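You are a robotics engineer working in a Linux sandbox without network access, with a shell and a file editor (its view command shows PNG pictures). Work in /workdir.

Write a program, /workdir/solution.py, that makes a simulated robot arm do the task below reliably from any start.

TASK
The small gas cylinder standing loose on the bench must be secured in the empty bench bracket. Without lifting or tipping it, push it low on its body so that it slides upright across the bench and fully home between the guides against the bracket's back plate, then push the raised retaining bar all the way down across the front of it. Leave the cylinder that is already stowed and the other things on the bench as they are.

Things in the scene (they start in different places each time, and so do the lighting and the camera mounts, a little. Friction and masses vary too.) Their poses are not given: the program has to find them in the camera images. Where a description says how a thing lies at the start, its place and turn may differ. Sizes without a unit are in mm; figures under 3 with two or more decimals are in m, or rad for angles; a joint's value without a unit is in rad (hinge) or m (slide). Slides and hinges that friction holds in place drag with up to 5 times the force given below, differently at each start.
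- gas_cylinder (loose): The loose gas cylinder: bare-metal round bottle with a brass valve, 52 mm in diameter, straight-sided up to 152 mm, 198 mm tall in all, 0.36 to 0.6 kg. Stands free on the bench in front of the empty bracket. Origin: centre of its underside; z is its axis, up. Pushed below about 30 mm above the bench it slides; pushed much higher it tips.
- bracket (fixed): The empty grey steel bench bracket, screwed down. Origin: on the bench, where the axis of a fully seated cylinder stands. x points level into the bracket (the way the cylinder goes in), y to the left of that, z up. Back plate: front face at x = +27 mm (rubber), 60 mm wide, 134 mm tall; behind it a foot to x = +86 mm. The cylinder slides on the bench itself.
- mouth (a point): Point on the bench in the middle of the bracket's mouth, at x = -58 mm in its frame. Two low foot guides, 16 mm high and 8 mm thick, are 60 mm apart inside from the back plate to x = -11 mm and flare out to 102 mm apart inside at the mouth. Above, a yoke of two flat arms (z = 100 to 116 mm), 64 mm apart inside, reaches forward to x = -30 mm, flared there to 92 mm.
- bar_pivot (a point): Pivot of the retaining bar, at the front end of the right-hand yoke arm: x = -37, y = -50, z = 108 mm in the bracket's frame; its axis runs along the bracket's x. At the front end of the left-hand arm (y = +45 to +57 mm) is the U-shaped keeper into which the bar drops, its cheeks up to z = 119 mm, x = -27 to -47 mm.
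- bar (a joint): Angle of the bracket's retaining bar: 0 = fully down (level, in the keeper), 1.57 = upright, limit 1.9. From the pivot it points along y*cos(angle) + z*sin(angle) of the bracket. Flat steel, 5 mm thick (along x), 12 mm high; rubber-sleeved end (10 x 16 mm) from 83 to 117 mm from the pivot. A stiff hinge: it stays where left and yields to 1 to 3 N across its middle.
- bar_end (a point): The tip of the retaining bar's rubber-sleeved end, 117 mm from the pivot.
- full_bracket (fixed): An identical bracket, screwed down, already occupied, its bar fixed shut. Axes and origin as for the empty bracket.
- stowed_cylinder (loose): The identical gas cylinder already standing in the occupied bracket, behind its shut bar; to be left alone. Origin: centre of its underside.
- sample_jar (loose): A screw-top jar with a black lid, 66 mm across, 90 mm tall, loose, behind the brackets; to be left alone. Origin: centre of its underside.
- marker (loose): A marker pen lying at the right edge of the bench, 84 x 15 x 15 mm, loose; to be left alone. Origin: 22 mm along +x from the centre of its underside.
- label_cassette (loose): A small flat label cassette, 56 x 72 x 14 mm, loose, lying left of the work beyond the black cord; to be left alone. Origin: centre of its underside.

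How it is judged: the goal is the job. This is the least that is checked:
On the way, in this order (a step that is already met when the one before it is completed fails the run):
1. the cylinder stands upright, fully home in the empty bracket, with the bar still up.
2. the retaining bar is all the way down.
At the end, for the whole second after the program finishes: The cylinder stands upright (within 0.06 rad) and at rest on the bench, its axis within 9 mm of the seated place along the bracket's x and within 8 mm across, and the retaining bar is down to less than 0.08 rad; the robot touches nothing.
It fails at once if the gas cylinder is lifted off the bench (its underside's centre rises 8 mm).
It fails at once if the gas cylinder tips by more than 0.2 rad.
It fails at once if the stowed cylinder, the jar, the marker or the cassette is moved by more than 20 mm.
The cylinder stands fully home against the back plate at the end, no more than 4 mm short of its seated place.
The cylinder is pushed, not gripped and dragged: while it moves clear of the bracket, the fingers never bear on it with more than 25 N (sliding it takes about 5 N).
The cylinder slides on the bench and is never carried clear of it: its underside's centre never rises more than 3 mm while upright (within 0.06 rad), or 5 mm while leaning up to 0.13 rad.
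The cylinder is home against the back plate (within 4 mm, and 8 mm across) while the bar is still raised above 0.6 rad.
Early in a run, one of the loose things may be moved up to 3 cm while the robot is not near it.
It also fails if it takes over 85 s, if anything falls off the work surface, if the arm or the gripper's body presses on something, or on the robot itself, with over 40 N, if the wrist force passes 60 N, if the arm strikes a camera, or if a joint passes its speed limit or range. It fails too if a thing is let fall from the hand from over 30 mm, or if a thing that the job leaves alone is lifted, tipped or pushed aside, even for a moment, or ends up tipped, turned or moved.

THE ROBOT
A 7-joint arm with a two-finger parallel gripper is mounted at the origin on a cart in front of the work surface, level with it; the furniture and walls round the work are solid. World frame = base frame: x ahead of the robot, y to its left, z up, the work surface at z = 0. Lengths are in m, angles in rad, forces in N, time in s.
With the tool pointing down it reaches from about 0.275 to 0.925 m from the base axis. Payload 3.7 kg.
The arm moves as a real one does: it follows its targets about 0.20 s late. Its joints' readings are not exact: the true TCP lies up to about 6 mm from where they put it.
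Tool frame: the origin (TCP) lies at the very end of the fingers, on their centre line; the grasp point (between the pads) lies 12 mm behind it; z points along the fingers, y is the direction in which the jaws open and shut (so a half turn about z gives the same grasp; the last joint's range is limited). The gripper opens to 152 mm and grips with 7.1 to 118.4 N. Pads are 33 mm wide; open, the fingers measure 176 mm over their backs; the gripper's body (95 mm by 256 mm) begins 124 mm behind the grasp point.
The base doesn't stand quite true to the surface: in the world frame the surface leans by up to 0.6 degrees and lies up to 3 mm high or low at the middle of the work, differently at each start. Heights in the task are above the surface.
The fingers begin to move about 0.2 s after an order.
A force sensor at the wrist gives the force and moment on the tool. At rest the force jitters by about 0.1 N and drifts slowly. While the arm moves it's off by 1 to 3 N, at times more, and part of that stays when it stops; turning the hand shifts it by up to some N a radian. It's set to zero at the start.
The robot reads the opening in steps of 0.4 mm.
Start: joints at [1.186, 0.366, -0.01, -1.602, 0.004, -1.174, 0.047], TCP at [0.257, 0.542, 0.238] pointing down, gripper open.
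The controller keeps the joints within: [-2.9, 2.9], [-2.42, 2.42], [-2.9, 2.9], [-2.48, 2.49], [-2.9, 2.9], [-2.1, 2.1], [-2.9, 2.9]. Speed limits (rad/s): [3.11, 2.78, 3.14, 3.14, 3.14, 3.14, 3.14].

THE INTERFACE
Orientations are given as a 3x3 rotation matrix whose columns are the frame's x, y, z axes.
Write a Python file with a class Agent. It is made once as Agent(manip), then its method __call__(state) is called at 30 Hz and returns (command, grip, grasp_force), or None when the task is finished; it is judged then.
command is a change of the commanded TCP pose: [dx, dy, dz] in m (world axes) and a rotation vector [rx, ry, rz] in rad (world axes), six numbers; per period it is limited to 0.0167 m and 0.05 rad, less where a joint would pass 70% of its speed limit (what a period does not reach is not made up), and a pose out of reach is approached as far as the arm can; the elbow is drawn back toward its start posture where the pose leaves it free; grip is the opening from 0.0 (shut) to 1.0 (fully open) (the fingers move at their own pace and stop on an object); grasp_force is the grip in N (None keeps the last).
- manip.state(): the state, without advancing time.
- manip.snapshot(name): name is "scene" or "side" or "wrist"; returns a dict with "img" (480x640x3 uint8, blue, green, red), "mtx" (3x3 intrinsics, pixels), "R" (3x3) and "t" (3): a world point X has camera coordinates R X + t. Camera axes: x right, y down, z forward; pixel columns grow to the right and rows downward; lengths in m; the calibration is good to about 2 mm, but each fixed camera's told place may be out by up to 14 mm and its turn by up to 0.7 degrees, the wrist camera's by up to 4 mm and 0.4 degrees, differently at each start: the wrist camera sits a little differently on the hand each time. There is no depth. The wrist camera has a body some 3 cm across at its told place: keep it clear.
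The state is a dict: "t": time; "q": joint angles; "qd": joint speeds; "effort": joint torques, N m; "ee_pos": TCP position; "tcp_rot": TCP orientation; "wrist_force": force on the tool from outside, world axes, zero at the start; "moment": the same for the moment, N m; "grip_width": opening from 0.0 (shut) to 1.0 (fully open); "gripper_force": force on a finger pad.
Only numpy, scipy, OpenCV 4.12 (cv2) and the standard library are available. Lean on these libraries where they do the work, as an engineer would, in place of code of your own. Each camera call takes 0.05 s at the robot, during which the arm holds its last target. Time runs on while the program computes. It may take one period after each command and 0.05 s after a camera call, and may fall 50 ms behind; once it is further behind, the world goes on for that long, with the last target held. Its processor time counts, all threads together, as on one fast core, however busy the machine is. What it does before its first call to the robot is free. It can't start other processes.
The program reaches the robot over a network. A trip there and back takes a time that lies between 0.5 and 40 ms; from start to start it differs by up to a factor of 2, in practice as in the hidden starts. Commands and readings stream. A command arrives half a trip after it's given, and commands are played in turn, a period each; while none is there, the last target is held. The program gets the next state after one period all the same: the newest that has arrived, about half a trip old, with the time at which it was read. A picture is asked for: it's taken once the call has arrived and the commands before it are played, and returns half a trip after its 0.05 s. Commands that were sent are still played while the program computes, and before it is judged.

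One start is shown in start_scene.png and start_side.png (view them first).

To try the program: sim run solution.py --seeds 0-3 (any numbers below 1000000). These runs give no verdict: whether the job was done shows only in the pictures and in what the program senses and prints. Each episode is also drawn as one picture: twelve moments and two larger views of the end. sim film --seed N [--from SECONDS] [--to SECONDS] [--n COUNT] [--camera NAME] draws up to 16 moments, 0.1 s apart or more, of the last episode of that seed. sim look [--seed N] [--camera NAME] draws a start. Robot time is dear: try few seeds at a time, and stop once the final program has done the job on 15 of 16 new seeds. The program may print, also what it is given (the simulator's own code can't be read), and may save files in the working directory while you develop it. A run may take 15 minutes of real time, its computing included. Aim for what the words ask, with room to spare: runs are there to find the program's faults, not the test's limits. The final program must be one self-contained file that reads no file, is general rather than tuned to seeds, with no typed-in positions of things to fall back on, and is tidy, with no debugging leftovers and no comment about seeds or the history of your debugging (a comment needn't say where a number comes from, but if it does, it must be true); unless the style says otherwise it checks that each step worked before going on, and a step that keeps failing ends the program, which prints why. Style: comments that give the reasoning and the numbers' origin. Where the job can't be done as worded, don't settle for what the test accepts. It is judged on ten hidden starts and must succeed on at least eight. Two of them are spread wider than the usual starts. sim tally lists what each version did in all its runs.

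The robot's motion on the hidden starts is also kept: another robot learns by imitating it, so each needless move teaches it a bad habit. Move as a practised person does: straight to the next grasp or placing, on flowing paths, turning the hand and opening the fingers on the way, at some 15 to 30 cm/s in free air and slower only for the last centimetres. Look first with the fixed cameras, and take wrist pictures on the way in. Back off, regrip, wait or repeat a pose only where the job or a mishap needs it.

View /workdir/start_scene.png

View /workdir/start_side.png

```bash
cd /workdir; ls -la; sim --help; sim run --help; sim look --help; sim film --help; nproc; python3 -c "import cv2,scipy,numpy;print(cv2.__version__,scipy.__version__,numpy.__version__)"; pip list 2>/dev/null
```

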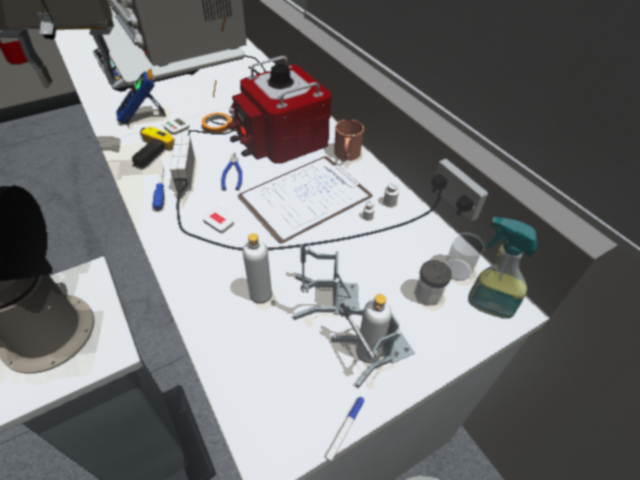

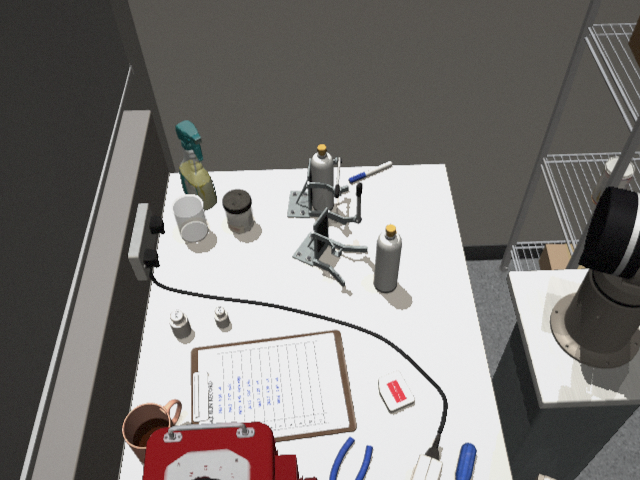

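```text
total 808
drwxr-xr-x  3 agent agent   4096 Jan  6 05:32 .
drwxr-xr-x 23 root  root    4096 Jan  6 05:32 ..
drwxr-xr-x  2 agent agent   4096 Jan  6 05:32 pics
-rw-r--r--  1 agent agent 343509 Jan  1  1970 start_scene.png
-rw-r--r--  1 agent agent 467358 Jan  1  1970 start_side.png
usage: sim [-h] {run,look,film,tally} ...

positional arguments:
  {run,look,film,tally}

options:
  -h, --help            show this help message and exit
usage: sim run [-h] [--seeds SEEDS] [--film] program

positional arguments:
  program

options:
  -h, --help     show this help message and exit
  --seeds SEEDS
  --film
usage: sim look [-h] [--seed SEED] [--camera CAMERA]

options:
  -h, --help       show this help message and exit
  --seed SEED
  --camera CAMERA
usage: sim film [-h] [--seed SEED] [--from START] [--to STOP] [--n N]
                [--camera CAMERA]

options:
  -h, --help       show this help message and exit
  --seed SEED
  --from START
  --to STOP
  --n N
  --camera CAMERA
4
4.12.0 1.16.1 2.3.5
```

```bash
cd /workdir; ls pics; sim look --seed 1; sim look --seed 1 --camera wrist; sim look --seed 2 --camera side; ls pics; sim tally
```

```text
picture: /workdir/pics/look_1.png
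picture: /workdir/pics/look_2.png
picture: /workdir/pics/look_3.png
look_1.png
look_2.png
look_3.png
no runs yet
```

View /workdir/pics/look_1.png

View /workdir/pics/look_2.png

View /workdir/pics/look_3.png

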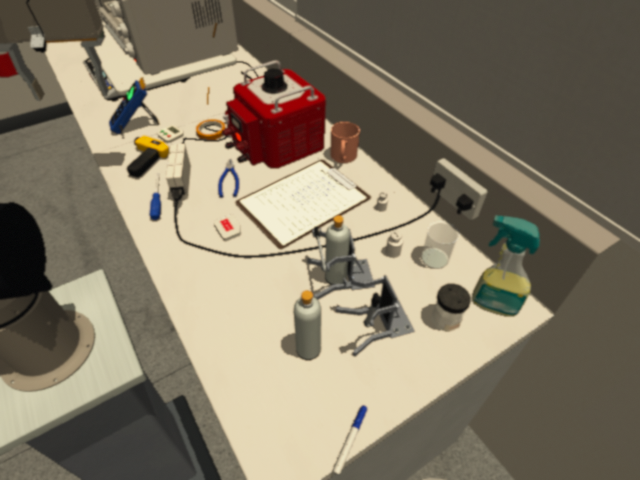

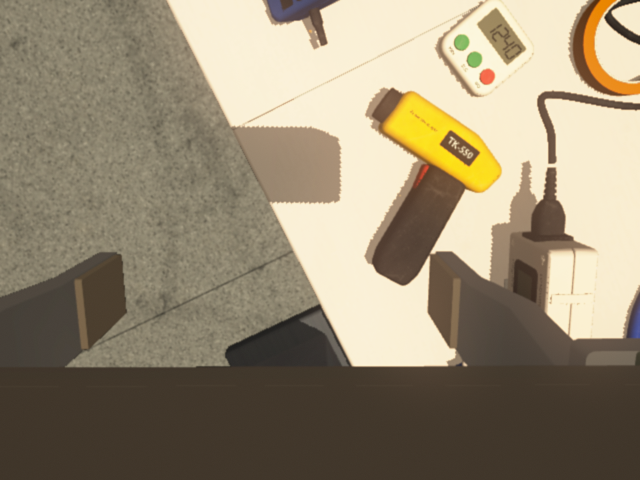

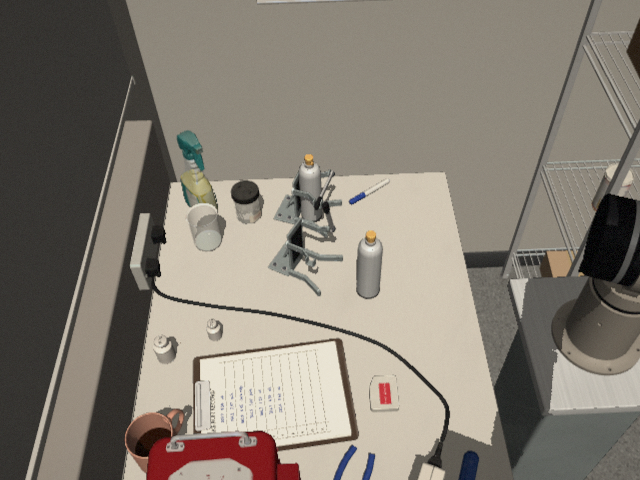

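```bash
cd /workdir; mkdir -p data; cat > probe.py <<'E'
import numpy as np, pickle, os, glob
class Agent:
    def __init__(s,m): s.m=m
    def __call__(s,st):
        d={n:s.m.snapshot(n) for n in("scene","side","wrist")}
        d['st']=st
        import hashlib
        k=len(glob.glob('/workdir/data/s*.pkl'))
        h=hashlib.md5(d['side']['img'].tobytes()).hexdigest()[:6]
        pickle.dump(d,open(f'/workdir/data/s_{h}.pkl','wb'))
        print('saved',h)
        np.set_printoptions(precision=4,suppress=True)
        if k==0:
            print(st)
            for n in("scene","side","wrist"):
                c=d[n];print(n,c['mtx'],c['R'],-c['R'].T@c['t'],c.keys())
        return None
E
time sim run probe.py --seeds 0-11; ls data
```

```text
seed 0: ran (1.53 s)
  peaks (forces smoothed over 0.04 s; joint_speed as a share of its limit): {'wrist_N': 0.03, 'joint_speed': 0.0}
  printed:
    saved d31235
seed 1: ran (1.53 s)
  peaks (forces smoothed over 0.04 s; joint_speed as a share of its limit): {'wrist_N': 0.05, 'joint_speed': 0.0}
  printed:
    saved 2a27ff
seed 2: ran (1.52 s)
  peaks (forces smoothed over 0.04 s; joint_speed as a share of its limit): {'wrist_N': 0.03, 'joint_speed': 0.0}
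  printed:
    saved b67166
    {'t': 0.0, 'q': array([ 1.1858,  0.3669, -0.01  , -1.6026,  0.004 , -1.1737,  0.0468]), 'qd': array([ 0.001 ,  0.0006,  0.0011, -0.0012,  0.0009,  0.0008,  0.0001]), 'effort': array([ -0.0312, -49.9824,  -2.4881,  21.2645,  -1.143 ,  -0.0176,
            -0.0074]), 'ee_pos': array([0.2568, 0.5417, 0.2378]), 'tcp_rot': array([[ 0.4283,  0.9036, -0.0007],
           [ 0.9036, -0.4283, -0.0013],
           [-0.0015, -0.    , -1.    ]]), 'wrist_force': array([0., 0., 0.]), 'moment': array([ 0.0006,  0.0029, -0.0016]), 'gripper_force': 0.0, 'grip_width': 0.9994884575026234}
    scene [[435.7171   0.     316.198 ]
     [  0.     435.7171 240.4087]
     [  0.       0.       1.    ]] [[ 0.8523 -0.523  -0.0027]
     [-0.3889 -0.6304 -0.6719]
     [ 0.3497  0.5737 -0.7407]] [ 0.2144 -0.6989  0.8189] dict_keys(['img', 'mtx', 'R', 't'])
    side [[636.2239   0.     330.6728]
     [  0.     636.2239 240.9281]
     [  0.       0.       1.    ]] [[-0.999   0.0398 -0.0221]
     [ 0.0449  0.7826 -0.6209]
     [-0.0074 -0.6213 -0.7836]] [0.5812 0.6715 1.182 ] dict_keys(['img', 'mtx', 'R', 't'])
    wrist [[502.6429   0.     316.4413]
     [  0.     502.6429 234.6261]
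     [  0.       0.       1.    ]] [[ 0.9036 -0.4283  0.0007]
     [-0.4193 -0.8843  0.2053]
     [-0.0873 -0.1858 -0.9787]] [0.3047 0.5997 0.4804] dict_keys(['img', 'mtx', 'R', 't'])
seed 3: ran (1.53 s)
  peaks (forces smoothed over 0.04 s; joint_speed as a share of its limit): {'wrist_N': 0.04, 'joint_speed': 0.0}
  printed:
    saved 839dfd
seed 4: ran (1.54 s)
  peaks (forces smoothed over 0.04 s; joint_speed as a share of its limit): {'wrist_N': 0.03, 'joint_speed': 0.0}
  printed:
    saved f907b1
seed 5: ran (1.55 s)
  peaks (forces smoothed over 0.04 s; joint_speed as a share of its limit): {'wrist_N': 0.03, 'joint_speed': 0.0}
  printed:
    saved ac5de3
seed 6: ran (1.55 s)
  peaks (forces smoothed over 0.04 s; joint_speed as a share of its limit): {'wrist_N': 0.04, 'joint_speed': 0.0}
  printed:
    saved 1f50a1
seed 7: ran (1.53 s)
  peaks (forces smoothed over 0.04 s; joint_speed as a share of its limit): {'wrist_N': 0.03, 'joint_speed': 0.0}
  printed:
    saved 25c4b8
seed 8: ran (1.51 s)
  peaks (forces smoothed over 0.04 s; joint_speed as a share of its limit): {'wrist_N': 0.05, 'joint_speed': 0.0}
  printed:
    saved a24272
seed 9: ran (1.54 s)
  peaks (forces smoothed over 0.04 s; joint_speed as a share of its limit): {'wrist_N': 0.03, 'joint_speed': 0.0}
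  printed:
    saved 58b3e5
seed 10: ran (1.54 s)
  peaks (forces smoothed over 0.04 s; joint_speed as a share of its limit): {'wrist_N': 0.05, 'joint_speed': 0.0}
  printed:
    saved 558950
seed 11: ran (1.52 s)
  peaks (forces smoothed over 0.04 s; joint_speed as a share of its limit): {'wrist_N': 0.03, 'joint_speed': 0.0}
  printed:
    saved c399d7
12 run
s_1f50a1.pkl
s_25c4b8.pkl
s_2a27ff.pkl
s_558950.pkl
s_58b3e5.pkl
s_839dfd.pkl
s_a24272.pkl
s_ac5de3.pkl
s_b67166.pkl
s_c399d7.pkl
s_d31235.pkl
s_f907b1.pkl

real	0m12.023s
user	0m0.023s
sys	0m0.005s
```

```bash
cd /workdir; i=0; for h in d31235 2a27ff b67166 839dfd f907b1 ac5de3 1f50a1 25c4b8 a24272 58b3e5 558950 c399d7; do mv data/s_$h.pkl data/s$i.pkl; i=$((i+1)); done
cat > mont.py <<'E'
import pickle,cv2,numpy as np
for cam,(x0,y0,x1,y1) in dict(side=(230,110,450,330),scene=(220,190,440,410)).items():
    ims=[cv2.resize(pickle.load(open(f'data/s{i}.pkl','rb'))[cam]['img'][y0:y1,x0:x1],None,fx=2.2,fy=2.2,interpolation=cv2.INTER_CUBIC) for i in range(12)]
    cv2.imwrite(f'm_{cam}.png',np.vstack([np.hstack(ims[r*4:r*4+4]) for r in range(3)]))
E
python3 mont.py
```

View /workdir/m_side.png

View /workdir/m_scene.png

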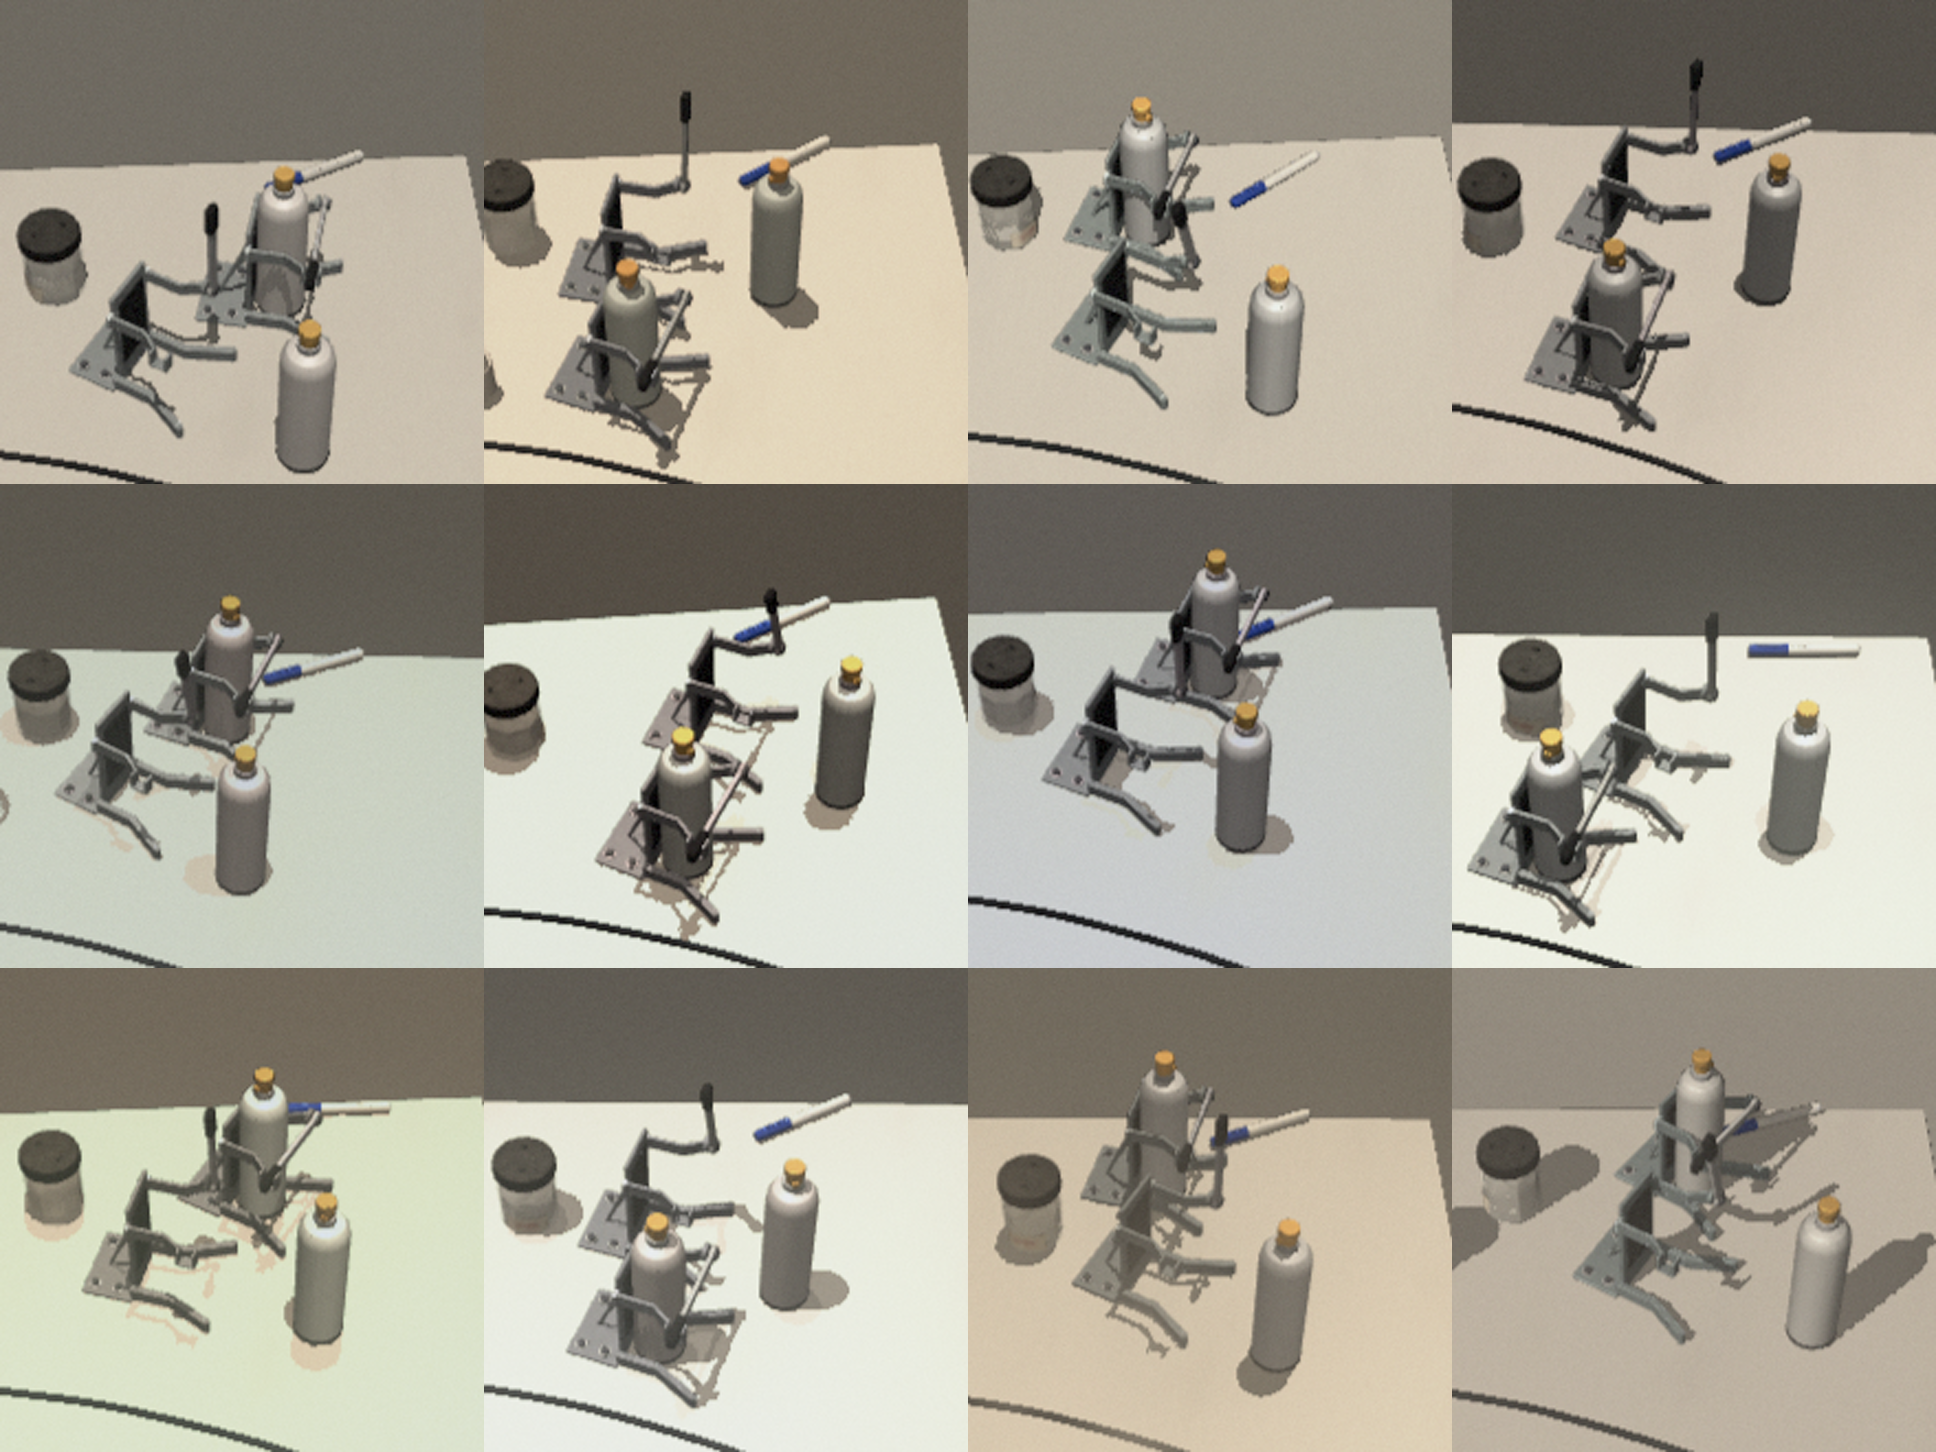

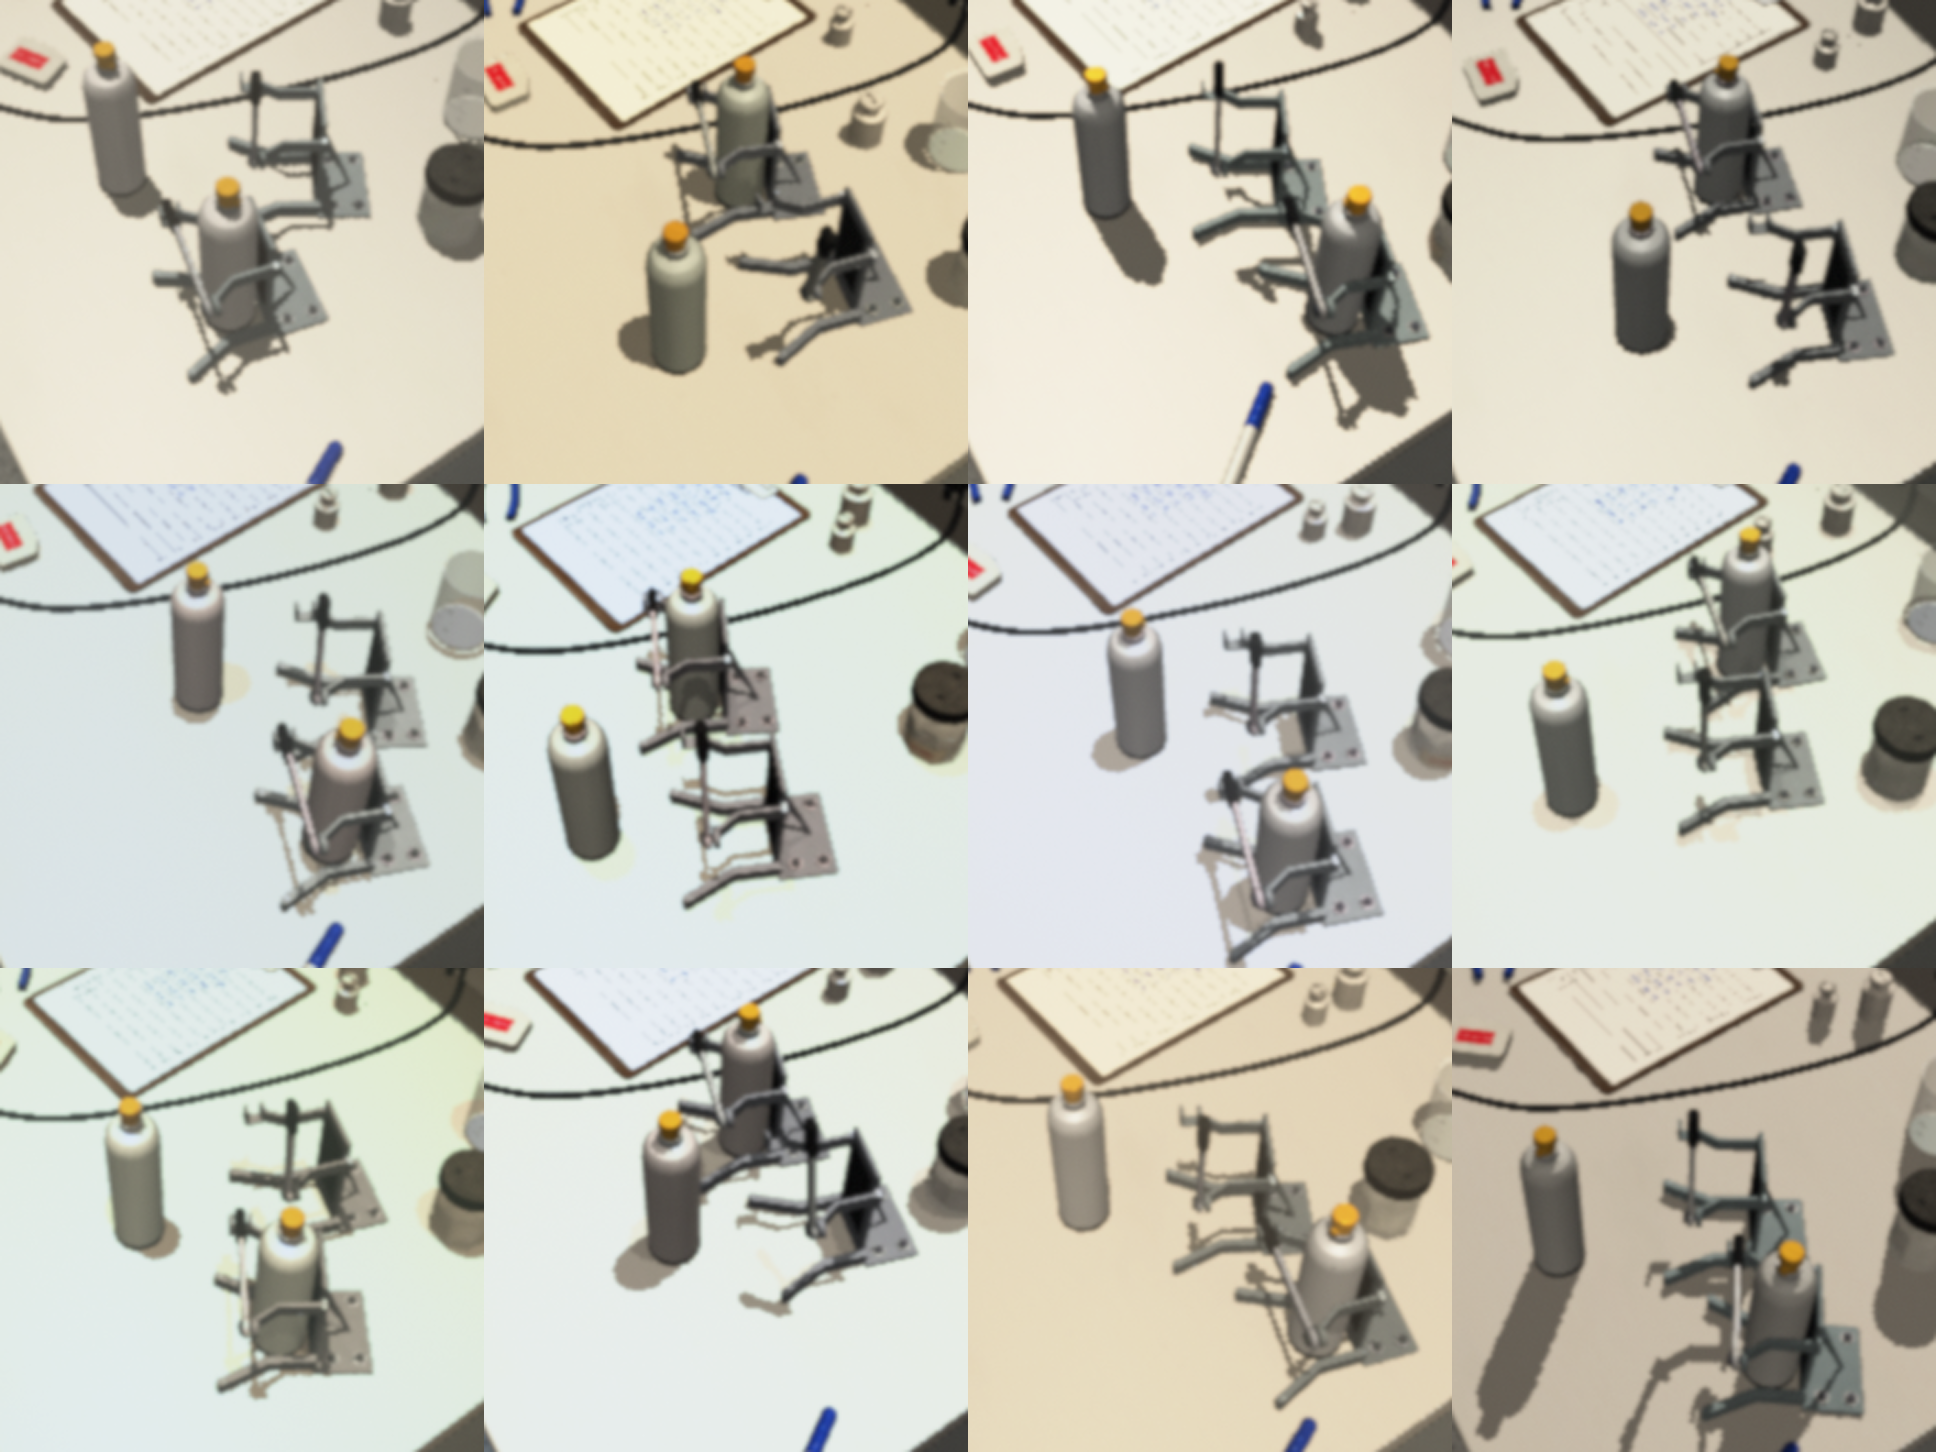

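```bash
cd /workdir; cat > v0.py <<'E'
import pickle,cv2,numpy as np
np.set_printoptions(precision=3,suppress=True,linewidth=200)
def back(c,uv,z):
    C=-c['R'].T@c['t']; d=c['R'].T@np.linalg.solve(c['mtx'],[uv[0],uv[1],1]); return C+d*(z-C[2])/d[2]
for i in range(12):
    d=pickle.load(open(f'data/s{i}.pkl','rb'))
    for n in('side','scene'):
        c=d[n];h=cv2.cvtColor(c['img'],cv2.COLOR_BGR2HSV)
        m=cv2.inRange(h,(10,140,90),(35,255,255))
        k,l,s,ce=cv2.connectedComponentsWithStats(m)
        out=[]
        for j in range(1,k):
            p=back(c,ce[j],.19)
            if s[j,4]>15 and .3<p[0]<.8 and -.5<p[1]<.05: out.append((p[:2],int(s[j,4]),np.median(h[l==j],0)))
        print(i,n,*out)
E
python3 v0.py
cat > probe2.py <<'E'
import numpy as np, pickle
from scipy.spatial.transform import Rotation as Rot
def ori(yaw,tilt):
    return Rot.from_euler('z',yaw)*Rot.from_euler('y',-tilt)*Rot.from_euler('x',np.pi)
class Agent:
    def __init__(s,m): s.m=m; s.g=None; s.log=[]; s.pics=[]
    def run(s):
        p=s.st['ee_pos'].copy(); R=Rot.from_matrix(s.st['tcp_rot'])
        for P,Q,T,g in [((.42,.05,.26),ori(0,.3),2.5,.2),((.43,-.1,.25),ori(-.3,.45),1.2,.2),((.41,-.11,.13),ori(-.3,.5),1,.2),((.40,-.11,.04),ori(-.3,.5),1,.2),((.35,-.09,.04),ori(-.3,.5),1,0.)]:
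            n=int(T*30); u=np.linspace(0,1,n+1); u=u*u*(3-2*u)
            dp=np.array(P)-p; dr=(Q*R.inv()).as_rotvec()
            for k in np.diff(u): yield np.r_[dp*k,dr*k],g,20
            for k in range(18): yield np.zeros(6),g,20
            p=np.array(P);R=Q
            s.pics.append({n:s.m.snapshot(n) for n in('wrist','side','scene')}|{'st':s.st})
            print(P,s.st['ee_pos'].round(4),s.st['q'].round(2),s.st['wrist_force'].round(1),(Q*Rot.from_matrix(s.st['tcp_rot']).inv()).magnitude())
        pickle.dump((s.log,s.pics),open('/workdir/data/p2.pkl','wb'))
    def __call__(s,st):
        s.st=st
        if s.g is None: s.g=s.run()
        r=next(s.g,None)
        if r: s.log.append((st,r[0]))
        return r
E
```

```text
0 side (array([ 0.469, -0.277]), 60, array([ 18. , 144. , 182.5])) (array([ 0.459, -0.086]), 83, array([ 19., 144., 197.]))
0 scene (array([ 0.468, -0.084]), 50, array([ 20., 167., 210.])) (array([ 0.476, -0.288]), 72, array([ 20., 173., 219.]))
1 side (array([ 0.456, -0.294]), 75, array([ 16., 152., 164.])) (array([ 0.608, -0.168]), 87, array([ 16., 152., 178.]))
1 scene (array([0.752, 0.048]), 21, array([ 10., 149.,  94.])) (array([ 0.615, -0.167]), 87, array([ 18., 204., 189.])) (array([ 0.759, -0.435]), 60, array([ 25., 148., 139.])) (array([ 0.786, -0.433]), 22, array([ 25. , 141.5, 150. ])) (array([ 0.464, -0.294]), 115, array([ 18., 207., 206.]))
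2 side (array([ 0.611, -0.348]), 68, array([ 18., 148., 199.])) (array([ 0.492, -0.122]), 77, array([ 18., 147., 221.]))
2 scene (array([ 0.466, -0.137]), 91, array([ 21., 192., 199.])) (array([ 0.584, -0.37 ]), 104, array([ 20. , 201. , 228.5]))
3 side (array([ 0.448, -0.281]), 43, array([ 18., 147., 183.])) (array([ 0.606, -0.167]), 56, array([ 18. , 147.5, 183. ]))
3 scene (array([ 0.6  , -0.158]), 51, array([ 19., 201., 178.])) (array([ 0.446, -0.272]), 73, array([ 20., 203., 189.]))
4 side
4 scene (array([ 0.531, -0.168]), 50, array([ 23. , 171. , 217.5])) (array([ 0.547, -0.379]), 92, array([ 23., 181., 216.]))
5 side (array([ 0.559, -0.146]), 27, array([ 18., 151., 144.]))
5 scene (array([ 0.56 , -0.156]), 65, array([ 26., 199., 209.])) (array([ 0.395, -0.233]), 92, array([ 27. , 198. , 221.5]))
6 side (array([ 0.513, -0.391]), 43, array([ 19., 143., 183.])) (array([ 0.492, -0.179]), 54, array([ 19. , 144. , 194.5]))
6 scene (array([ 0.498, -0.168]), 53, array([ 20., 171., 226.])) (array([ 0.521, -0.381]), 94, array([ 21. , 174.5, 225. ]))
7 side
7 scene (array([ 0.65 , -0.179]), 53, array([ 23., 176., 214.])) (array([ 0.412, -0.214]), 69, array([ 24., 174., 228.]))
8 side (array([ 0.506, -0.385]), 32, array([ 19., 143., 211.]))
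8 scene (array([ 0.478, -0.181]), 64, array([ 21. , 172.5, 221. ])) (array([ 0.526, -0.356]), 82, array([ 22., 181., 225.]))
9 side
9 scene (array([ 0.603, -0.149]), 60, array([ 21., 202., 220.])) (array([ 0.472, -0.219]), 74, array([ 21. , 201.5, 229. ]))
10 side (array([ 0.561, -0.379]), 37, array([ 17., 146., 215.])) (array([ 0.448, -0.15 ]), 21, array([ 17., 141., 222.]))
10 scene (array([ 0.456, -0.147]), 78, array([ 20., 172., 229.])) (array([ 0.569, -0.387]), 132, array([ 20. , 183.5, 222.5]))
11 side
11 scene (array([ 0.384, -0.194]), 89, array([ 19., 205., 180.])) (array([ 0.499, -0.393]), 122, array([ 19., 206., 194.]))
```

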